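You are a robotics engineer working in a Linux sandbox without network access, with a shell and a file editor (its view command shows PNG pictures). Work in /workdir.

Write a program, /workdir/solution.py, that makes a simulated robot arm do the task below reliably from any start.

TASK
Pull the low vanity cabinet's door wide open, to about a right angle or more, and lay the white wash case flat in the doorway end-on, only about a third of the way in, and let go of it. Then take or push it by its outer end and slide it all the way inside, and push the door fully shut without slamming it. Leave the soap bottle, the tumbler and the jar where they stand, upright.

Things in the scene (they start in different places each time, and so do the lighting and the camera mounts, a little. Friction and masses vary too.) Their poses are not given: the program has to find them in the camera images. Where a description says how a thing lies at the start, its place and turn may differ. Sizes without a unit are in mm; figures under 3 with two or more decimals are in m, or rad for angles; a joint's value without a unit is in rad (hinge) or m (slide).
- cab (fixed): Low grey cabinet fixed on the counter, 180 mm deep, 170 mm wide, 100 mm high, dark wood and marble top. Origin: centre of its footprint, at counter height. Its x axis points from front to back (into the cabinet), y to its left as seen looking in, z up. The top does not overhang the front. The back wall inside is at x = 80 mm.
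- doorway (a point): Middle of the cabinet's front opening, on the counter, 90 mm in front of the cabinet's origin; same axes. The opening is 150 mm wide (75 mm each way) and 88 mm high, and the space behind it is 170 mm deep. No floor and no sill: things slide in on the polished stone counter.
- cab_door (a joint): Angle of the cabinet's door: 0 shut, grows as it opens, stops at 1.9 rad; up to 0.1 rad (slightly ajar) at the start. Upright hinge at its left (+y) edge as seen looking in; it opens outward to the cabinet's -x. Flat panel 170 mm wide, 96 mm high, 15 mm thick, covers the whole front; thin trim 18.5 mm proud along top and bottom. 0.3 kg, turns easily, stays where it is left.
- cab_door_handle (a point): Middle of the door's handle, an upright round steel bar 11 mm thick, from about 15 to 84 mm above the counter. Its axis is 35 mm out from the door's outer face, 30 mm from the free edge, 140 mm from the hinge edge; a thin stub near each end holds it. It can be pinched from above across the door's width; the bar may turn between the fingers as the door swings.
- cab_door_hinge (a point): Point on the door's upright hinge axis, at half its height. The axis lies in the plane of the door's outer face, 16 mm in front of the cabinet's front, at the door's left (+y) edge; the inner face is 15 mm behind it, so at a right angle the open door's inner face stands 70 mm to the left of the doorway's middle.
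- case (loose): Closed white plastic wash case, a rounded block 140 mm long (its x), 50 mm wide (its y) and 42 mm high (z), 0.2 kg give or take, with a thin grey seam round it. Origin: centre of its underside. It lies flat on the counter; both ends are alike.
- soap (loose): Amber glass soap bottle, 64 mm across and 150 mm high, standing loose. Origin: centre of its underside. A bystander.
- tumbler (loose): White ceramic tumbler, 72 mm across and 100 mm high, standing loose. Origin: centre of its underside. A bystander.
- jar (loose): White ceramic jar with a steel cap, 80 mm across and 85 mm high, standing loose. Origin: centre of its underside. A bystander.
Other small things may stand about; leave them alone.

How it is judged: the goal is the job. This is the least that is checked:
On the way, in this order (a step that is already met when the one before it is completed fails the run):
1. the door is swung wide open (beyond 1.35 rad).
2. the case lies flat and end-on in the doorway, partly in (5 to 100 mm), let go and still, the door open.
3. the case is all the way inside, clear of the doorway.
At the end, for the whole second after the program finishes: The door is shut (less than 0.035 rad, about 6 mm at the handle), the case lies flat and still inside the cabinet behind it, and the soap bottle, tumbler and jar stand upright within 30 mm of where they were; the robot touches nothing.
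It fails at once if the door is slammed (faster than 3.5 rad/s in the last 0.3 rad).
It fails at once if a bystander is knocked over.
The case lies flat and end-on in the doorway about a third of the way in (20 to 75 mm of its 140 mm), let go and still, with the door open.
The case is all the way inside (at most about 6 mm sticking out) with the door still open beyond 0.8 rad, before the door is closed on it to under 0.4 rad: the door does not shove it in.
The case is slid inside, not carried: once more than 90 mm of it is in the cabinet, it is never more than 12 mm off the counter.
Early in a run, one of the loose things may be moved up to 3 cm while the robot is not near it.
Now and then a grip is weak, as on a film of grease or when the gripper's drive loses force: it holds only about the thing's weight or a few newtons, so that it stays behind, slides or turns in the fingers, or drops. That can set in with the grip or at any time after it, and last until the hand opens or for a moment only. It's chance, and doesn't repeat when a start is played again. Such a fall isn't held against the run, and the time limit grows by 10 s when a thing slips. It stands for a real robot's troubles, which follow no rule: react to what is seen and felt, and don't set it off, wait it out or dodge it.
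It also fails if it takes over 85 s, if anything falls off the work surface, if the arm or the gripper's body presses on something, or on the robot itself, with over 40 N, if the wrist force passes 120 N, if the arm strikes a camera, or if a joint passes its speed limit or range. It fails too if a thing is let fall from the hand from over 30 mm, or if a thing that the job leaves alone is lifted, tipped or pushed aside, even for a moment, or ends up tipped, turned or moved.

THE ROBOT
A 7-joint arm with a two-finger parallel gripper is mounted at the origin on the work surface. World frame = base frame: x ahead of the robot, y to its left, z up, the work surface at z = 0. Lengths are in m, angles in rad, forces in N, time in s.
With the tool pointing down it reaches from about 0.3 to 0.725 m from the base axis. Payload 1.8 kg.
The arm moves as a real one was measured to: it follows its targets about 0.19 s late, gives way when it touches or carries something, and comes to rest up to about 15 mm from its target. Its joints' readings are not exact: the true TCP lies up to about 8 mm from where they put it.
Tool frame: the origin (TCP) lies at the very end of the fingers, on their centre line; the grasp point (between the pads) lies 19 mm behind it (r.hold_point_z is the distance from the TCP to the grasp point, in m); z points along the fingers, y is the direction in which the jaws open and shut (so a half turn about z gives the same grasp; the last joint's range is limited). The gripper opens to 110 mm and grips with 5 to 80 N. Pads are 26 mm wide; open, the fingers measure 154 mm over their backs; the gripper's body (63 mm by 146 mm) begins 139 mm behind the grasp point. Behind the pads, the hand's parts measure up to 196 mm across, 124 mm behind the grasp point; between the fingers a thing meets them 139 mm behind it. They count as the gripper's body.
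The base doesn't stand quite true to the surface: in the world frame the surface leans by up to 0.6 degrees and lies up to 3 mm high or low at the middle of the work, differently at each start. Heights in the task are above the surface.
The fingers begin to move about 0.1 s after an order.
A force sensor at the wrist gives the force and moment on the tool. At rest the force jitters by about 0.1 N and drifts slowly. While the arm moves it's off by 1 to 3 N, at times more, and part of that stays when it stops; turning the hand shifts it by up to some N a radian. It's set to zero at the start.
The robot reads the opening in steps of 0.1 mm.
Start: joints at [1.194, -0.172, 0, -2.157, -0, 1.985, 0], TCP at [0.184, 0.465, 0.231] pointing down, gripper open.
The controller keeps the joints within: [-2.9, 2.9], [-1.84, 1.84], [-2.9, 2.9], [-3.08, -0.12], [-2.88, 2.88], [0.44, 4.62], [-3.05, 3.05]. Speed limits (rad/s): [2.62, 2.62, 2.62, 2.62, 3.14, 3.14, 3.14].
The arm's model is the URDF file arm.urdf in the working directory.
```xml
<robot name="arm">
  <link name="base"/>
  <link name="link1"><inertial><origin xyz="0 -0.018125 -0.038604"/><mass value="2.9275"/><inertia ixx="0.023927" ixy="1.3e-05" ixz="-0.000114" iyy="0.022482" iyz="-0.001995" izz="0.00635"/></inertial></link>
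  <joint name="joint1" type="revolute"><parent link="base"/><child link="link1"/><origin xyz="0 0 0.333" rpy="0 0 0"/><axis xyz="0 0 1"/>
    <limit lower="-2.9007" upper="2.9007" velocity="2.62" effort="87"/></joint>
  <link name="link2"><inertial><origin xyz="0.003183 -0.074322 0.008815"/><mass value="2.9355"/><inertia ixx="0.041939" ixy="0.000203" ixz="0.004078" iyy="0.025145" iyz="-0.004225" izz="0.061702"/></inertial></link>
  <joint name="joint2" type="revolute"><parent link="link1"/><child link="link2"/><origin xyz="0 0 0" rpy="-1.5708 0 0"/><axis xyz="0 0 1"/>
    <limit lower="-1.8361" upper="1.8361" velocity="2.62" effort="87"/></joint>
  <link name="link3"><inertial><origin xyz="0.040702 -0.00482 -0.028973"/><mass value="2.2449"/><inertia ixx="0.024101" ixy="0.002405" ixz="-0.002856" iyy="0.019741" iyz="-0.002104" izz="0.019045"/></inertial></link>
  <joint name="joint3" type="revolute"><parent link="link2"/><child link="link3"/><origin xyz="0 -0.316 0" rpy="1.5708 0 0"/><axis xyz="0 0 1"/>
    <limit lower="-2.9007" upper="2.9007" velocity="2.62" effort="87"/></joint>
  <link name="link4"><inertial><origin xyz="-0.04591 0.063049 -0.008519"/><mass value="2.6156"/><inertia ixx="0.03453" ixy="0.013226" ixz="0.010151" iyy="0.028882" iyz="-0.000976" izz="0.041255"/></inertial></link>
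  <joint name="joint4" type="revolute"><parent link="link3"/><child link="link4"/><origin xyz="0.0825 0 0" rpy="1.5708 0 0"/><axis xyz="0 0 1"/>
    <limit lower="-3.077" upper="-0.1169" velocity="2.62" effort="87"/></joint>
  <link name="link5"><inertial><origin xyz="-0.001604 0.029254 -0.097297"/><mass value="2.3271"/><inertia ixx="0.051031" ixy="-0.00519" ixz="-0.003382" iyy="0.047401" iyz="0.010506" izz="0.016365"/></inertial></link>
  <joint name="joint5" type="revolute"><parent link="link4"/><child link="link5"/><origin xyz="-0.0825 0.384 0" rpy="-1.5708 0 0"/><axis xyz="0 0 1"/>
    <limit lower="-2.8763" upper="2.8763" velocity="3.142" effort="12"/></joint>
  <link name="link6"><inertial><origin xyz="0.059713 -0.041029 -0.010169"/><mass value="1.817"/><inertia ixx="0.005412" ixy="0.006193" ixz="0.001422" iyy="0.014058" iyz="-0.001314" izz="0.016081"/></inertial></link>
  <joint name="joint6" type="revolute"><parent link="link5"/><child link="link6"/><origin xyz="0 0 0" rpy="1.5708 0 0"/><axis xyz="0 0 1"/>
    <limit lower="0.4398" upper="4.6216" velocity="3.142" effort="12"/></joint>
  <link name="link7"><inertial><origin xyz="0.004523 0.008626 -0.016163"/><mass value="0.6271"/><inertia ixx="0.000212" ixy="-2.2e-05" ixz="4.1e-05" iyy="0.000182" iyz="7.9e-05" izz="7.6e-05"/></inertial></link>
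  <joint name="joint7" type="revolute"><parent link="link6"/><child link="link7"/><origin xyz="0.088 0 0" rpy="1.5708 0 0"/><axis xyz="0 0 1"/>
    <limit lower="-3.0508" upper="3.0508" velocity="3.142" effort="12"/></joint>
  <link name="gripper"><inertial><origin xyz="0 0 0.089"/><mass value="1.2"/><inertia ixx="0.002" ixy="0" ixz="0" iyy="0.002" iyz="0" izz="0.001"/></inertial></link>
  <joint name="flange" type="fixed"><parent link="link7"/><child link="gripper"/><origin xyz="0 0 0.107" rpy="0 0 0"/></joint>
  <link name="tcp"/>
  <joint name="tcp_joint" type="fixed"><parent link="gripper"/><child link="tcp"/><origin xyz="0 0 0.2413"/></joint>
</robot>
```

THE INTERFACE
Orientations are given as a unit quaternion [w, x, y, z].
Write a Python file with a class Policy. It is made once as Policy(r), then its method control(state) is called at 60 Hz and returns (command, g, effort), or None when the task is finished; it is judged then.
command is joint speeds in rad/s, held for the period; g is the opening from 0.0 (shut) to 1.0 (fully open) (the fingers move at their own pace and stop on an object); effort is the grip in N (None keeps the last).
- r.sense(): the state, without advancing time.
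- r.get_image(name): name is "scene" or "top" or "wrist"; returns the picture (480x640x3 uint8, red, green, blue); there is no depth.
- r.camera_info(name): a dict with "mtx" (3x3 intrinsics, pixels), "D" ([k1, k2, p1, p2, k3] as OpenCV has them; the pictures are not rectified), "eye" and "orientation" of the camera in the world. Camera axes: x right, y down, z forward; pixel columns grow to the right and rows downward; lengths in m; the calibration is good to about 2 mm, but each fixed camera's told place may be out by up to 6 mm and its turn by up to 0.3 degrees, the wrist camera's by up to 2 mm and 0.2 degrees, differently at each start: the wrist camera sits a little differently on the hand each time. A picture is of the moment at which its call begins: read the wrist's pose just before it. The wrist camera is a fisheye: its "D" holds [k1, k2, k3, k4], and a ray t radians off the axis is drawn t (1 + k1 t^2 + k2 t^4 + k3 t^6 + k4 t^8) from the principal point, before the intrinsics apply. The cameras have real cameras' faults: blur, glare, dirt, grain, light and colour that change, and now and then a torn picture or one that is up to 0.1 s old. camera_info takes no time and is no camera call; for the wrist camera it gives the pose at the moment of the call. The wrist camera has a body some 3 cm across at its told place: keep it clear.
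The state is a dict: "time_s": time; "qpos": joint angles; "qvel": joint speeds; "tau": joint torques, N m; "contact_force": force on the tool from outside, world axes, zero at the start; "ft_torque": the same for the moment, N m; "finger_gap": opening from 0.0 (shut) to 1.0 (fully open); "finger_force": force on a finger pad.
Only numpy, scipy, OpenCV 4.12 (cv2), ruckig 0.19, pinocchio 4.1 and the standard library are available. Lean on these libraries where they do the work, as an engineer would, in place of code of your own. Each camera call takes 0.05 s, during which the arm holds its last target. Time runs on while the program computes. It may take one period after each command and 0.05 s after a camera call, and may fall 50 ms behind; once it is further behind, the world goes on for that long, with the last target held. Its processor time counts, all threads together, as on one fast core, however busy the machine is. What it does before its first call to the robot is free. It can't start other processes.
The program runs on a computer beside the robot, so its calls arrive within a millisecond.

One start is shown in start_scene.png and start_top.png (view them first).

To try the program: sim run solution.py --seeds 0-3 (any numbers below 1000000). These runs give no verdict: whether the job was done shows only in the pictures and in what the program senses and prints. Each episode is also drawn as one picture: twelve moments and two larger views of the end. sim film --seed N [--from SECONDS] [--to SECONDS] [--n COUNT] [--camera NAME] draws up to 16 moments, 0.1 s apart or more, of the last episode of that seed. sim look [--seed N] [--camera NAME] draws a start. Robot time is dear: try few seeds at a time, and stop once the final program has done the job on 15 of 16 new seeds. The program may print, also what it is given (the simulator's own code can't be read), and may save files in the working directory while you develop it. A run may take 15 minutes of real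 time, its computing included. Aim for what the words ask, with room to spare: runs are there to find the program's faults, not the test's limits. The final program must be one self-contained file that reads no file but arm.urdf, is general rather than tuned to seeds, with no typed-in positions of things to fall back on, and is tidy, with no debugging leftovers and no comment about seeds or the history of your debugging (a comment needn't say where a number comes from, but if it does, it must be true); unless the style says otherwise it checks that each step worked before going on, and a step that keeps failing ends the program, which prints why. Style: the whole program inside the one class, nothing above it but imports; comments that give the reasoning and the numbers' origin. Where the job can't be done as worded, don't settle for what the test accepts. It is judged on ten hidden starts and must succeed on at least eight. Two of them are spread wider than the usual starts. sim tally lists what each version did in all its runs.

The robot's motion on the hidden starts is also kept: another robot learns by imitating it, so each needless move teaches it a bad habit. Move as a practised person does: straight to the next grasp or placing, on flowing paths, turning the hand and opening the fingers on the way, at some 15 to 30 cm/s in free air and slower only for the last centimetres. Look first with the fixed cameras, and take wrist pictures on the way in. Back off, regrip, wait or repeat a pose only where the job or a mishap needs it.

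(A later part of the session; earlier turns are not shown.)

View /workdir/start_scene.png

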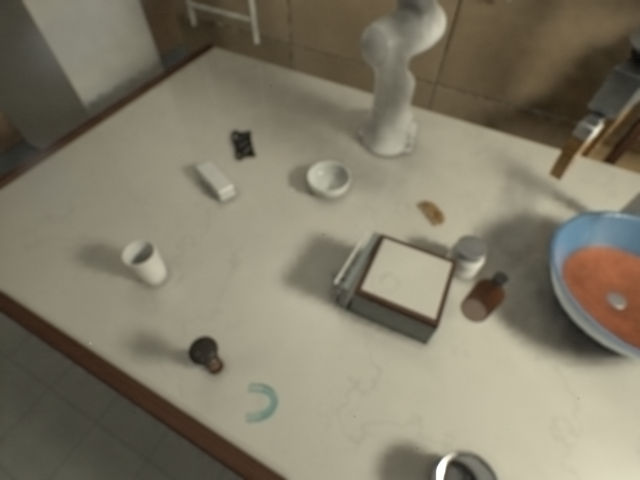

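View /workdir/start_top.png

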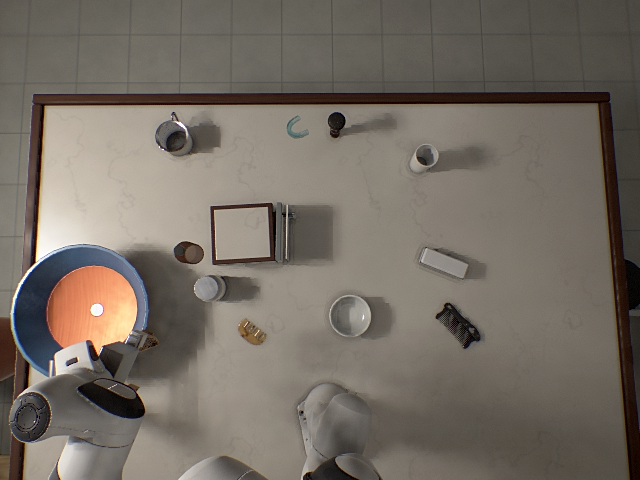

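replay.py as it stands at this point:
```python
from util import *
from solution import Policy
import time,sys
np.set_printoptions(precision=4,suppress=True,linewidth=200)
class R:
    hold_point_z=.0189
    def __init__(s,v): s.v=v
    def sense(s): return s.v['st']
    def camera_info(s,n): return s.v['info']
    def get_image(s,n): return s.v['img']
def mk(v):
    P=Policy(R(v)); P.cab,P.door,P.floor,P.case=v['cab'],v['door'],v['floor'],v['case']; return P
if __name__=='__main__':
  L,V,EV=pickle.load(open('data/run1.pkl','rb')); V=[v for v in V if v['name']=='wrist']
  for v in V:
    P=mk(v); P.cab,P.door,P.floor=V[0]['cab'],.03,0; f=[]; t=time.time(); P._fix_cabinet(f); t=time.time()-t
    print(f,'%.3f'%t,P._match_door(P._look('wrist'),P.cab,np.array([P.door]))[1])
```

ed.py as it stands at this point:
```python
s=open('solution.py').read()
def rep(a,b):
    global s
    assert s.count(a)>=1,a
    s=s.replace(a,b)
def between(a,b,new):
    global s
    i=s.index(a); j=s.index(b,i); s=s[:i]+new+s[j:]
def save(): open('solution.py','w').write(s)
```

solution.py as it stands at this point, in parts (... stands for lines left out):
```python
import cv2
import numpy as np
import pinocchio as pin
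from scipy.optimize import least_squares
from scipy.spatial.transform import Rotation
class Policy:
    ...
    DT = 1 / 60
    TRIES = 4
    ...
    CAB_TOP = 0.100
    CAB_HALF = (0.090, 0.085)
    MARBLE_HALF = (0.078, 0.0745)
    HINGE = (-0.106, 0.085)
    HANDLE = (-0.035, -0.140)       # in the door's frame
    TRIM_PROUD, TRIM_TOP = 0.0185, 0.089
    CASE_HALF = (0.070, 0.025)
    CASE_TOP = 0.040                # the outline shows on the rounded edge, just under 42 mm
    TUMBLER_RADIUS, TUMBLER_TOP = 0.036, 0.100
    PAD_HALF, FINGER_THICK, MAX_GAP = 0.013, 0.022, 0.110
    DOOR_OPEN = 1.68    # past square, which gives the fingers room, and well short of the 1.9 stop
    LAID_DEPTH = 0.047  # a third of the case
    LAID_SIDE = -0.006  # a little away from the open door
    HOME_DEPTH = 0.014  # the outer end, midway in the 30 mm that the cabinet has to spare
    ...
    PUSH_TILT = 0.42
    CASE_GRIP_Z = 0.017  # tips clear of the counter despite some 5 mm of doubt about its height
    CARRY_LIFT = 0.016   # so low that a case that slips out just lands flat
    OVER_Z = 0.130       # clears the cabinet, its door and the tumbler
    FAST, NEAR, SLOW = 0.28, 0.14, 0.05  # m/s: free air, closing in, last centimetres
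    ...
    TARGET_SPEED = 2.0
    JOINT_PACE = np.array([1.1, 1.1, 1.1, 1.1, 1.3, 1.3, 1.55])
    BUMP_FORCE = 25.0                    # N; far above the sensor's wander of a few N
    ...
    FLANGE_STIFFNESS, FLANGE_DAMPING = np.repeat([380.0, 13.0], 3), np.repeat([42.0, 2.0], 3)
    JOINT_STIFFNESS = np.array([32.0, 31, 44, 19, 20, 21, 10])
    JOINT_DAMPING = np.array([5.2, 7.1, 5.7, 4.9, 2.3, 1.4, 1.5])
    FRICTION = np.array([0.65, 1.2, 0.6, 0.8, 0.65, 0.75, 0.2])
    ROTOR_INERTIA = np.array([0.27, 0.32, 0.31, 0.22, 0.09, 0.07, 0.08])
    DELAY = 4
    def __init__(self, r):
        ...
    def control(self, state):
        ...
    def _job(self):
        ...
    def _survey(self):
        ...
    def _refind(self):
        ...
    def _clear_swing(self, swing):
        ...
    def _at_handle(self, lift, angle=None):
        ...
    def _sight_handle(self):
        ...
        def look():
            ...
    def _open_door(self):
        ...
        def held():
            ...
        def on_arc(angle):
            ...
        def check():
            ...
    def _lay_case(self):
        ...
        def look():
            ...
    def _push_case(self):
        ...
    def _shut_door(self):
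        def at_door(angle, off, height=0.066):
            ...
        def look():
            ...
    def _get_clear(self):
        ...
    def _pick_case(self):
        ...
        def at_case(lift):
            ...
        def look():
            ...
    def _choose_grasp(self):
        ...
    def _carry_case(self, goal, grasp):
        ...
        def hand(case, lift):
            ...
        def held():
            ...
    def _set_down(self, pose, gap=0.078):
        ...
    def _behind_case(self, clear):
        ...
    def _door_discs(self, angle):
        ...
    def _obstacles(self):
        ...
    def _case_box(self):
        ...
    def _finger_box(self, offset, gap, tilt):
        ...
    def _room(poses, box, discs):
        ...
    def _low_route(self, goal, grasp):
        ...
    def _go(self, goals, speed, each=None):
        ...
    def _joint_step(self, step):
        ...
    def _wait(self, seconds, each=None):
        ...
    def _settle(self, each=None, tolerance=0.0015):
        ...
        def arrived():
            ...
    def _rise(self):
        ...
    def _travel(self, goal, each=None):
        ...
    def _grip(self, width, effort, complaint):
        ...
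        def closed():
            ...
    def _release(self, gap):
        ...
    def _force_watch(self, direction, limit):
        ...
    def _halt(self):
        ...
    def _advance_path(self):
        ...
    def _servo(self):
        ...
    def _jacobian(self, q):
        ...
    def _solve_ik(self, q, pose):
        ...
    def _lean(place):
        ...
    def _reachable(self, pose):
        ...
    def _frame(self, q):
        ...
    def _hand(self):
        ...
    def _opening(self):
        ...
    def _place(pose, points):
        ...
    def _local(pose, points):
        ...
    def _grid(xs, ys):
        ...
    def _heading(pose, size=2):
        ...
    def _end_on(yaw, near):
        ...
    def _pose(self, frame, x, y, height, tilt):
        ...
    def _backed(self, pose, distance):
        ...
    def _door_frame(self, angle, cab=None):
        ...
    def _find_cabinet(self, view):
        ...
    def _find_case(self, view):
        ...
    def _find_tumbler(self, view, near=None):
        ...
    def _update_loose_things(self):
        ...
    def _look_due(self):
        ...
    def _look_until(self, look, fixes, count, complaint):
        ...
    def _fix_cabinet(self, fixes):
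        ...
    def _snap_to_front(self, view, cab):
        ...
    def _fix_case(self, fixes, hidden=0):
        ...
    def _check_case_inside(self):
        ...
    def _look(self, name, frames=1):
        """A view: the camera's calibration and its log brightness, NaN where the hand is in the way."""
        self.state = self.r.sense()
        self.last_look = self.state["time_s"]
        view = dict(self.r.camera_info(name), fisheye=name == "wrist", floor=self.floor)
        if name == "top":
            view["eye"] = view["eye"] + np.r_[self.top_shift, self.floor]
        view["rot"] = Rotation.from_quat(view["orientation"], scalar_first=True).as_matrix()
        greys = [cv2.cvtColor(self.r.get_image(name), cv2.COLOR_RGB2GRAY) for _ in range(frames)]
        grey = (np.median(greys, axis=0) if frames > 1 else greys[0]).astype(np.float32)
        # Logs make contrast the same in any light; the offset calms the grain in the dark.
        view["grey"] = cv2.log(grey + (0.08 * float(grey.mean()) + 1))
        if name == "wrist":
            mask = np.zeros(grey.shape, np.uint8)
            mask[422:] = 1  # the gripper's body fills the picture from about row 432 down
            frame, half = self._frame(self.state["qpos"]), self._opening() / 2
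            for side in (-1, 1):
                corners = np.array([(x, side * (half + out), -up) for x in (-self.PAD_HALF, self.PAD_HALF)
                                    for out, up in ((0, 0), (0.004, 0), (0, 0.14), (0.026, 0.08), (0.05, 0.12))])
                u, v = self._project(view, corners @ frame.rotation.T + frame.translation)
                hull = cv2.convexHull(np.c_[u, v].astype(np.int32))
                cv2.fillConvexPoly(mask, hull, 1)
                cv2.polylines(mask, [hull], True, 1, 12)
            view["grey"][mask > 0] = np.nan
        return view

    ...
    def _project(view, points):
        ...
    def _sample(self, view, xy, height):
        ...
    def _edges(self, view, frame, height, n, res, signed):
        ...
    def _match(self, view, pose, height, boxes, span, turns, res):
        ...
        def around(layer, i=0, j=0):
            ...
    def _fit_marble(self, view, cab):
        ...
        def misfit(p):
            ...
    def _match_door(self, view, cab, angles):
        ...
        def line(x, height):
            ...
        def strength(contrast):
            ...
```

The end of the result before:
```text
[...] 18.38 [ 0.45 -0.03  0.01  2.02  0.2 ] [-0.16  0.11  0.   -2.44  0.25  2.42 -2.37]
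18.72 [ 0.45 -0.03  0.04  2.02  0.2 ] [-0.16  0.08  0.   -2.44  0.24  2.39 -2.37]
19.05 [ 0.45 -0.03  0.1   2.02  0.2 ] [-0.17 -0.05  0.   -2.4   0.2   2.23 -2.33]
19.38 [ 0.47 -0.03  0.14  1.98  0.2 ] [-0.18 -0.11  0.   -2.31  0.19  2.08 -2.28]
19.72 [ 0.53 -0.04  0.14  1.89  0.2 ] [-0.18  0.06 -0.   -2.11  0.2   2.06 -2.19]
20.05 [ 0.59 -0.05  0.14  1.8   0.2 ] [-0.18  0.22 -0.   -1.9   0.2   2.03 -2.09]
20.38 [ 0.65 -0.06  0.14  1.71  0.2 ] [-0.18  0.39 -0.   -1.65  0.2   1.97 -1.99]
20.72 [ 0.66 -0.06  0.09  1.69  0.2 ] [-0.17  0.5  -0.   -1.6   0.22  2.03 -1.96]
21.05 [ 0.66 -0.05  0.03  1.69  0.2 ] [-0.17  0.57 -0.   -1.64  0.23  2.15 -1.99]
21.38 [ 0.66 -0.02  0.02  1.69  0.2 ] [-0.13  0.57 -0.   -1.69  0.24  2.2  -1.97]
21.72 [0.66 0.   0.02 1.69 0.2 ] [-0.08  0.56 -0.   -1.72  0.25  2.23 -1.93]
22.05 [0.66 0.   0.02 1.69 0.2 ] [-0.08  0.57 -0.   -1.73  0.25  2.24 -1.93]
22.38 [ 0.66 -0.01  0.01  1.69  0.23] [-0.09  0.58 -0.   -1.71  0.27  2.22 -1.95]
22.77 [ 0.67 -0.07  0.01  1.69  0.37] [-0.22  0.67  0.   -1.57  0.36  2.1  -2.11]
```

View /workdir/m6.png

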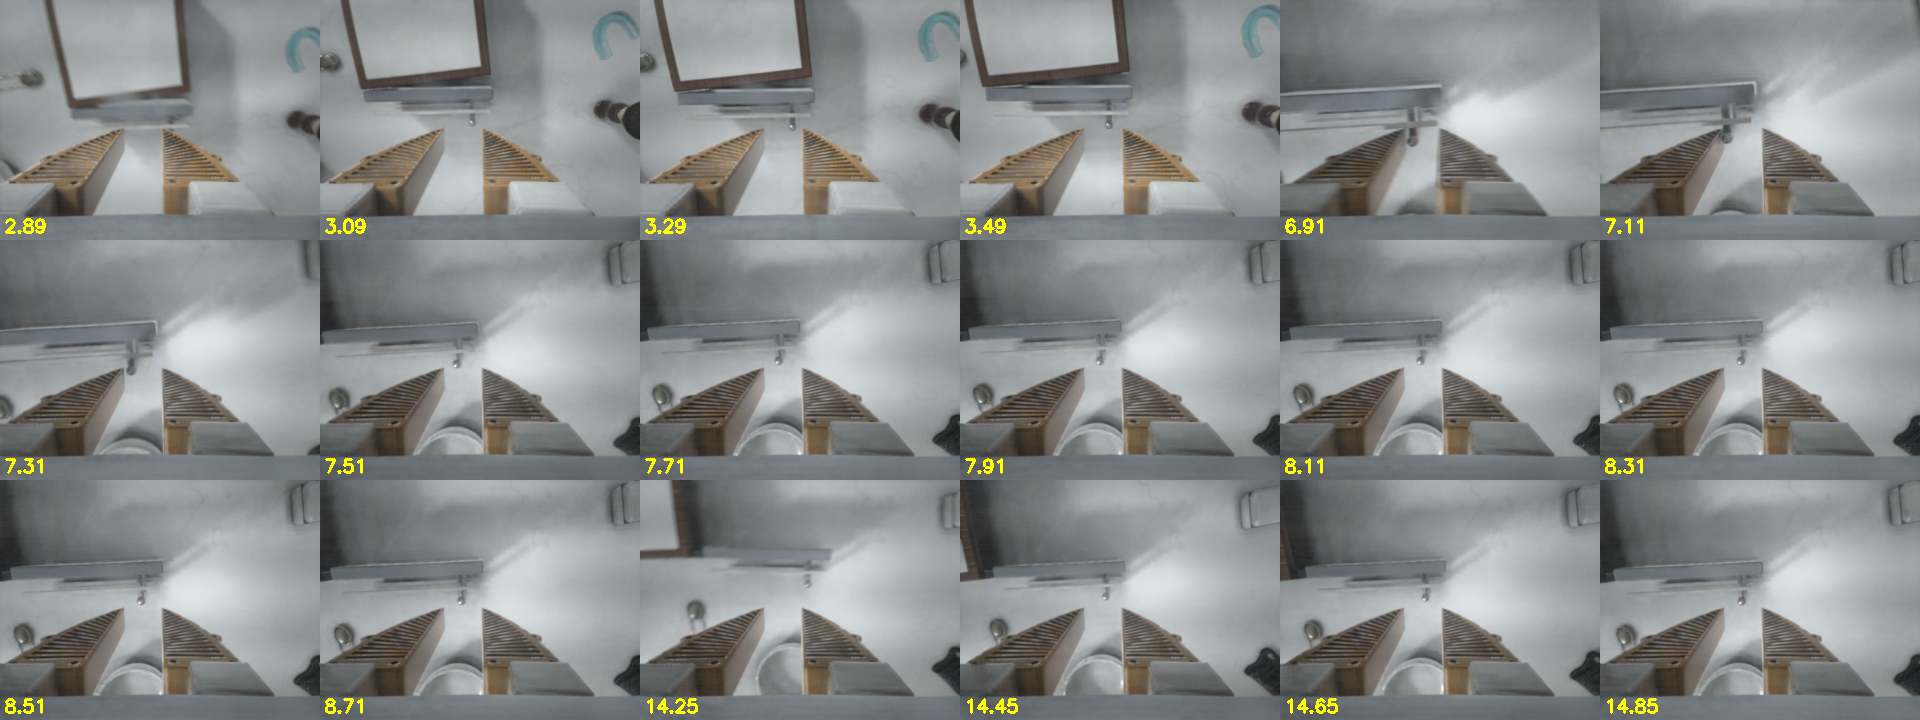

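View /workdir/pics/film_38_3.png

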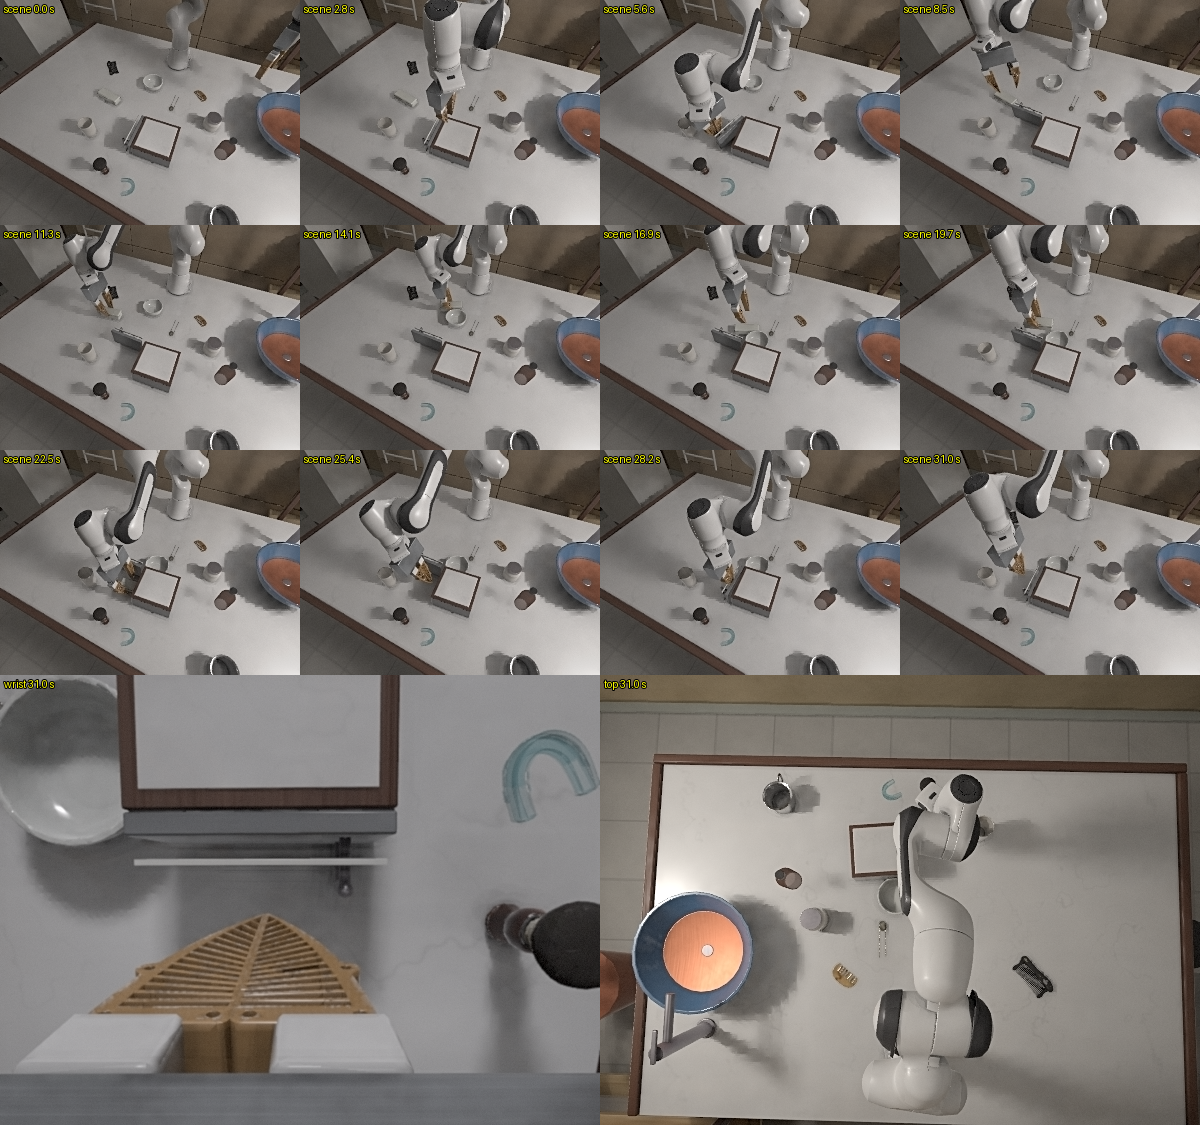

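```bash
cd /workdir; cat > dsc.py <<'E'
from replay import *
import pinocchio as pin
def scores(self, view, cab, angles):
    frames = np.array([self._door_frame(angle, cab) for angle in angles])[:, None]
    along = np.linspace(-0.160, -0.030, 24)
    def line(x, height): return self._sample(view, self._place(frames, np.c_[np.full(24, x), along]), height)
    def strength(c): return np.sqrt(np.maximum(np.nan_to_num(c).reshape(-1, 4, 6).mean(2), 0)).mean(1)
    def both(c): return strength(c)+strength(-c)
    trim = line(-0.0165, self.TRIM_TOP)
    a=sum(strength(trim - line(x, self.TRIM_TOP)) for x in (-0.0115, -0.0225))+.5*sum(both(line(f+.002,.098)-line(f-.002,.098)) for f in(0,.015))
    e=[both(line(f+.0025,.098)-line(f-.0025,.098)) for f in(0,.015)]
    flat=both(line(.0035,.098)-line(.0115,.098))
    b=.5*sum(both(trim - line(x, self.TRIM_TOP)) for x in (-0.0115, -0.0225))+2*np.sqrt(e[0]*e[1])-.5*flat
    return a,b
A=np.arange(-.02,1.92,.005)
for s in (0,1,2,3,4,5,6,7,11,22):
    L,V,EV=pickle.load(open(f'data/run{s}.pkl','rb')); o=[[],[]]
    W=[v for v in V if v['name']=='wrist' and v['step'] in('_open_door','_shut_door')][:11]
    for v in W[1:]:
        P=mk(v); w=P._look('wrist')
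        for k,sc in enumerate(scores(P,w,P.cab,A)):
            i=sc.argmax(); o[k].append('%.3f(%.1f/%.1f)'%(A[i],sc[i],sc[abs(A-A[i])>.09].max()))
    print(s,*o[0]); print(s,*o[1])
# picture latency
X=[];Y=[]
for s in (2,3,4,5,7,11):
    L,V,EV=pickle.load(open(f'data/run{s}.pkl','rb')); x=[];y=[]
    for v in V:
        if v['name']=='wrist' and v['door']<.15 and v['step'] in('_open_door','_shut_door'):
            P=mk(v); f=[]; P._fix_cabinet(f)
            if f: x.append(P._jacobian(v['st']['qpos'])[0][:3]@v['st']['qvel']); y.append(f[0][[0,1,3]])
    X+=list(np.array(x)-np.mean(x,0));Y+=list(np.array(y)-np.mean(y,0))
X=np.array(X);Y=np.array(Y); print((X*Y).sum(0)/(X*X).sum(0), Y.std(0),(Y-.017*X).std(0))
E
python3 dsc.py
```

```text
0 0.095(2.4/0.8) 0.095(2.4/0.9) 1.670(1.1/0.5) 1.670(1.1/0.5) 1.665(1.5/0.6) 0.000(2.6/0.8) 0.025(2.4/0.7) 0.020(2.4/0.6) 0.025(2.4/0.7)
0 0.085(2.0/1.1) 0.090(2.0/1.2) 1.680(1.0/0.6) 1.680(1.0/0.5) 1.690(1.1/0.8) 0.005(1.9/1.0) 0.020(1.9/1.1) 0.015(1.7/1.0) 0.020(1.8/1.1)
1 0.035(2.5/0.9) 0.045(2.5/0.8) 1.655(2.7/0.9) 1.655(2.8/0.8) 1.650(2.8/0.8) 0.085(2.7/0.8) 0.120(2.6/0.9) 0.095(2.6/0.8) 0.100(2.6/0.9) 0.090(2.6/0.8)
1 0.035(2.2/1.1) 0.045(2.2/1.1) 1.660(2.0/1.2) 1.655(2.0/1.2) 1.655(2.0/1.2) 0.090(2.3/1.2) 0.120(2.4/1.4) 0.095(2.3/1.3) 0.100(2.3/1.4) 0.090(2.3/1.3)
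2 0.055(2.1/0.5) 0.060(2.0/0.5) 1.600(0.8/0.5) 1.615(0.7/0.5) 1.595(0.8/0.8) 1.615(0.9/0.7) -0.020(2.3/0.7) 0.015(2.3/0.6)
2 0.055(1.7/0.9) 0.055(1.6/0.9) 1.665(1.0/0.7) 1.680(0.9/0.6) 1.675(1.0/0.7) 1.685(1.1/0.7) -0.015(1.7/0.8) 0.010(1.7/0.8)
3 0.000(2.4/0.6) 0.005(2.4/0.6) 1.610(0.9/0.6) 1.570(0.8/0.8) -0.020(2.7/0.8) 0.015(2.6/0.7)
3 0.000(2.4/1.1) 0.005(2.4/1.1) 1.670(1.2/0.7) 1.645(1.2/0.6) -0.020(2.3/1.0) 0.020(2.1/1.0)
4 0.055(2.2/0.6) 0.060(2.1/0.6) 1.615(1.0/0.6) 1.610(0.9/0.6) -0.020(2.5/0.7) 0.015(2.4/0.6)
4 0.050(2.2/0.9) 0.050(2.0/1.0) 1.660(1.1/0.8) 1.655(1.2/0.8) -0.015(2.0/0.9) 0.015(2.0/0.9)
5 0.000(3.1/1.1) 0.005(3.1/0.9) -0.015(3.2/0.8) 0.015(3.2/0.8)
5 0.000(2.9/1.5) 0.005(2.8/1.5) -0.005(2.6/1.1) 0.015(2.6/1.3)
6 0.135(1.0/0.6) 0.100(1.2/0.5) 0.100(1.3/0.6) 1.630(0.9/0.5) 1.635(0.7/0.6) 1.575(0.7/0.5) 1.590(0.7/0.7) 1.585(0.7/0.6) 1.585(0.7/0.6) 1.585(0.7/0.7)
6 0.125(1.0/0.7) 0.095(1.2/0.7) 0.080(1.2/0.7) 1.665(0.9/0.7) 1.655(1.0/0.7) 1.665(0.9/0.6) 1.675(0.8/0.7) 1.660(0.8/0.6) 1.675(0.8/0.6) 1.675(0.8/0.6)
7 0.030(2.3/0.6) 0.030(2.2/0.6) 1.605(0.9/0.6) 1.610(0.9/0.6) -0.020(2.5/0.7) 0.015(2.4/0.6)
7 0.020(2.1/1.0) 0.025(2.0/1.0) 1.670(1.1/0.7) 1.665(1.1/0.7) -0.010(2.0/0.8) 0.015(1.9/0.8)
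11 0.015(2.3/0.7) 0.015(2.4/0.7) 0.015(2.3/0.7) 1.605(1.1/0.5) 1.600(1.0/0.5) 1.600(1.1/0.5) -0.020(2.4/0.6) 0.015(2.3/0.6)
11 0.010(2.2/1.0) 0.010(2.3/1.0) 0.010(2.3/1.0) 1.665(1.0/0.8) 1.670(1.0/0.7) 1.650(1.1/0.6) -0.020(1.8/0.7) 0.015(2.0/0.9)
22 0.045(2.9/0.8) 0.050(2.9/0.9) 0.050(2.8/0.9) -0.010(2.8/0.9) 0.015(2.7/0.9)
22 0.040(2.6/1.2) 0.045(2.6/1.3) 0.045(2.7/1.3) -0.010(2.4/1.2) 0.010(2.4/1.3)
[0.0176 0.0084 0.0109] [0.0014 0.0012 0.0015] [0.0003 0.0012 0.0012]
```

```bash
cd /workdir; cat > dsc2.py <<'E'
from replay import *
rows=[]
for s in (2,3,6,7,11,1,5):
    L,V,EV=pickle.load(open(f'data/run{s}.pkl','rb')); o=[]
    W=[v for v in V if v['name']=='wrist' and v['step'] in('_open_door','_shut_door')][:11]
    op=[v for v in W if v['door']>1]
    for v in [W[2]]+([op[0],op[-1]] if op else W[:2])+[W[-1]]:
        P=mk(v); w=P._look('wrist'); a=1.67 if v['door']>1 else (0 if v['step']=='_shut_door' else v['door'])
        xy=P._place(P._door_frame(a),P._grid(np.arange(.04,-.06,-.0004),np.arange(.005,-.185,-.0004)))
        im=cv2.remap(v['img'],*P._project(w,np.dstack([xy,xy[...,0]*0+P.floor+.098])),1).astype('f4'); im=np.clip(im*130/im.mean(),0,255).astype('u1')
        for x in (0,.015): r=int((.04-x)/.0004); im[r,::8]=(255,0,0)
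        o.append(im)
    rows.append(np.hstack(o))
cv2.imwrite('m.png',np.vstack(rows)[...,::-1])
E
python3 dsc2.py
```

View /workdir/m.png

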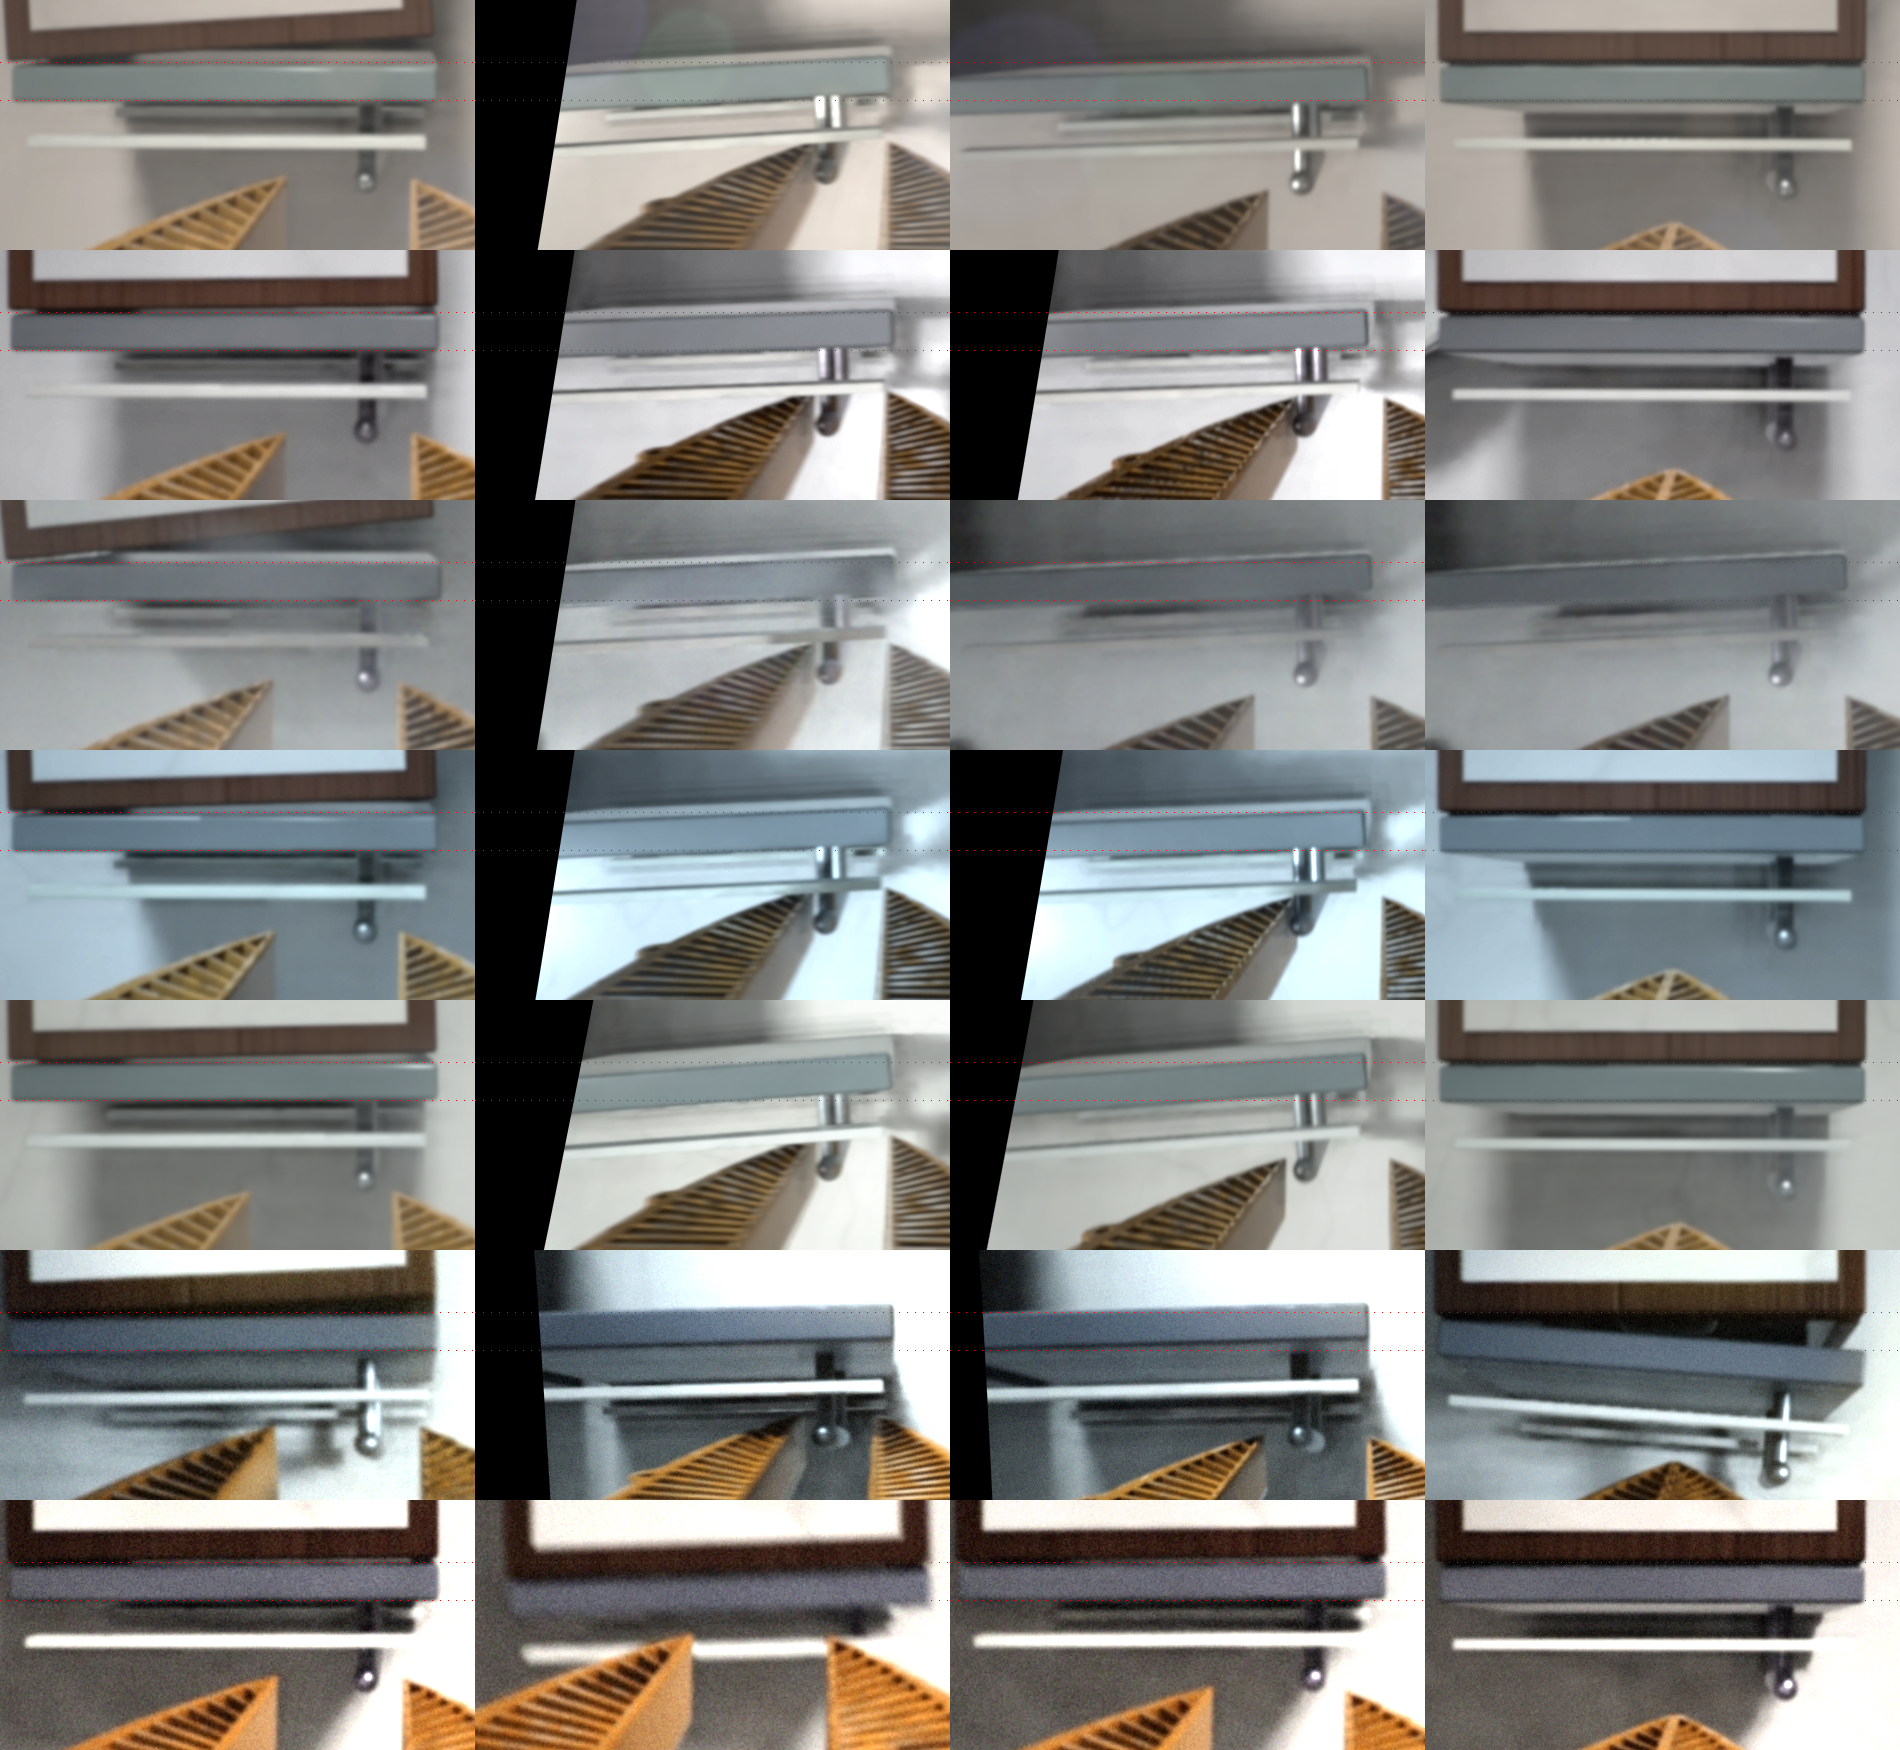

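```bash
cd /workdir; python3 - <<'E'
from ed import *
rep('''        view["rot"] =''','''        else:  # fits made on the move were seen to trail the hand by about 15 ms
            view["eye"] = view["eye"] - 0.015 * self._jacobian(self.state["qpos"])[0][:3] @ self.state["qvel"]
        view["rot"] =''')
save()
E
cat > piv.py <<'E'
from replay import *
def fitdoor(P,w,a):
    fr=P._door_frame(a); c=np.r_[P._place(fr,(.0075,-.085)),fr[2]]
    best=None
    for t in np.arange(-.08,.05,.005):
        f=c+[0,0,t]; xs=np.arange(-.02,.02,.00025)
        im=np.exp(P._sample(w,P._place(f,P._grid(xs,np.linspace(-.075,.05,40))),.098)); g=np.nanmean(np.gradient(cv2.GaussianBlur(im,(1,7),sigmaX=.1,sigmaY=1.5),axis=0),1)
        s=np.sqrt(abs(g[:-58]*g[58:]))*(g[:-58]<0); i=np.nanargmax(s)
        if best is None or s[i]>best[0]: best=(s[i],f,xs[i+29])
    f=np.r_[P._place(best[1],(best[2],0)),best[1][2]]; ys=np.arange(-.1,-.07,.00025)
    im=np.exp(P._sample(w,P._place(f,P._grid(np.linspace(-.004,.004,8),ys)),.098)).mean(0); y=ys[np.nanargmin(np.gradient(im))]
    return np.r_[P._place(f,(-.0075,y+.17)),f[2]]
for s in (0,1,2,3,4,6,7,11,22):
    L,V,EV=pickle.load(open(f'data/run{s}.pkl','rb'))
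    W=[v for v in V if v['name']=='wrist' and v['step'] in('_open_door','_shut_door')]
    op=[v for v in W if v['door']>1][:3]
    if not op: continue
    f=[]
    for v in W[1:3]: P=mk(v); P._fix_cabinet(f)
    c=np.mean(f,0); P.cab=c[:3]; P.floor=c[3]; h=fitdoor(P,P._look('wrist'),c[4]); o=[P._local(P.cab,h[:2])*1000,P.cab[2]-h[2]-c[4]]
    for v in op[:2]:
        Q=mk(v); Q.cab=P.cab; Q.floor=P.floor; h=fitdoor(Q,Q._look('wrist'),1.66); o+=[Q._local(Q.cab,h[:2])*1000,Q.cab[2]-h[2]]
    if W[-1]['step']=='_shut_door': Q=mk(W[-1]); Q.door=0; g=[]; Q._fix_cabinet(g); o.append(P._local(P.cab,g[0][:2])*1000 if g else 0)
    print(s,*[np.round(x,3 if np.ndim(x)==0 else 1) for x in o])
E
python3 piv.py 2>&1 | grep -v -i warn
```

```text
0 [-108.4   75.9] -0.005 [-95.2  88.9] 1.63 [-96.  88.] 1.63 [ 1.8 -1.5]
1 [-108.7   84.5] -0.005 [-97.1  84.8] 1.64 [-97.4  85.1] 1.64 [ 1.9 -0.9]
2 [-116.4   71.2] 0.035 [-104.7   92. ] 1.615 [-97.6  91. ] 1.625 [2.5 0.1]
3 [-114.2   85.1] 0.045 [-97.7  88.6] 1.635 [-98.8  89.7] 1.635 [2.5 0.1]
4 [-116.2   73.8] 0.035 [-106.4   90.3] 1.63 [-98.6  88.9] 1.635 [ 2.4 -0. ]
6 [-112.3   82.9] -0.04 [-97.7  90. ] 1.625 [-99.2  87. ] 1.615
7 [-108.4   82.9] 0.005 [-100.9   90.2] 1.625 [-97.4  89.3] 1.63 [2.5 0.1]
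11 [-115.5   89. ] 0.03 [-96.8  90.2] 1.615 [-97.3  89.2] 1.615 [2.3 0.4]
```

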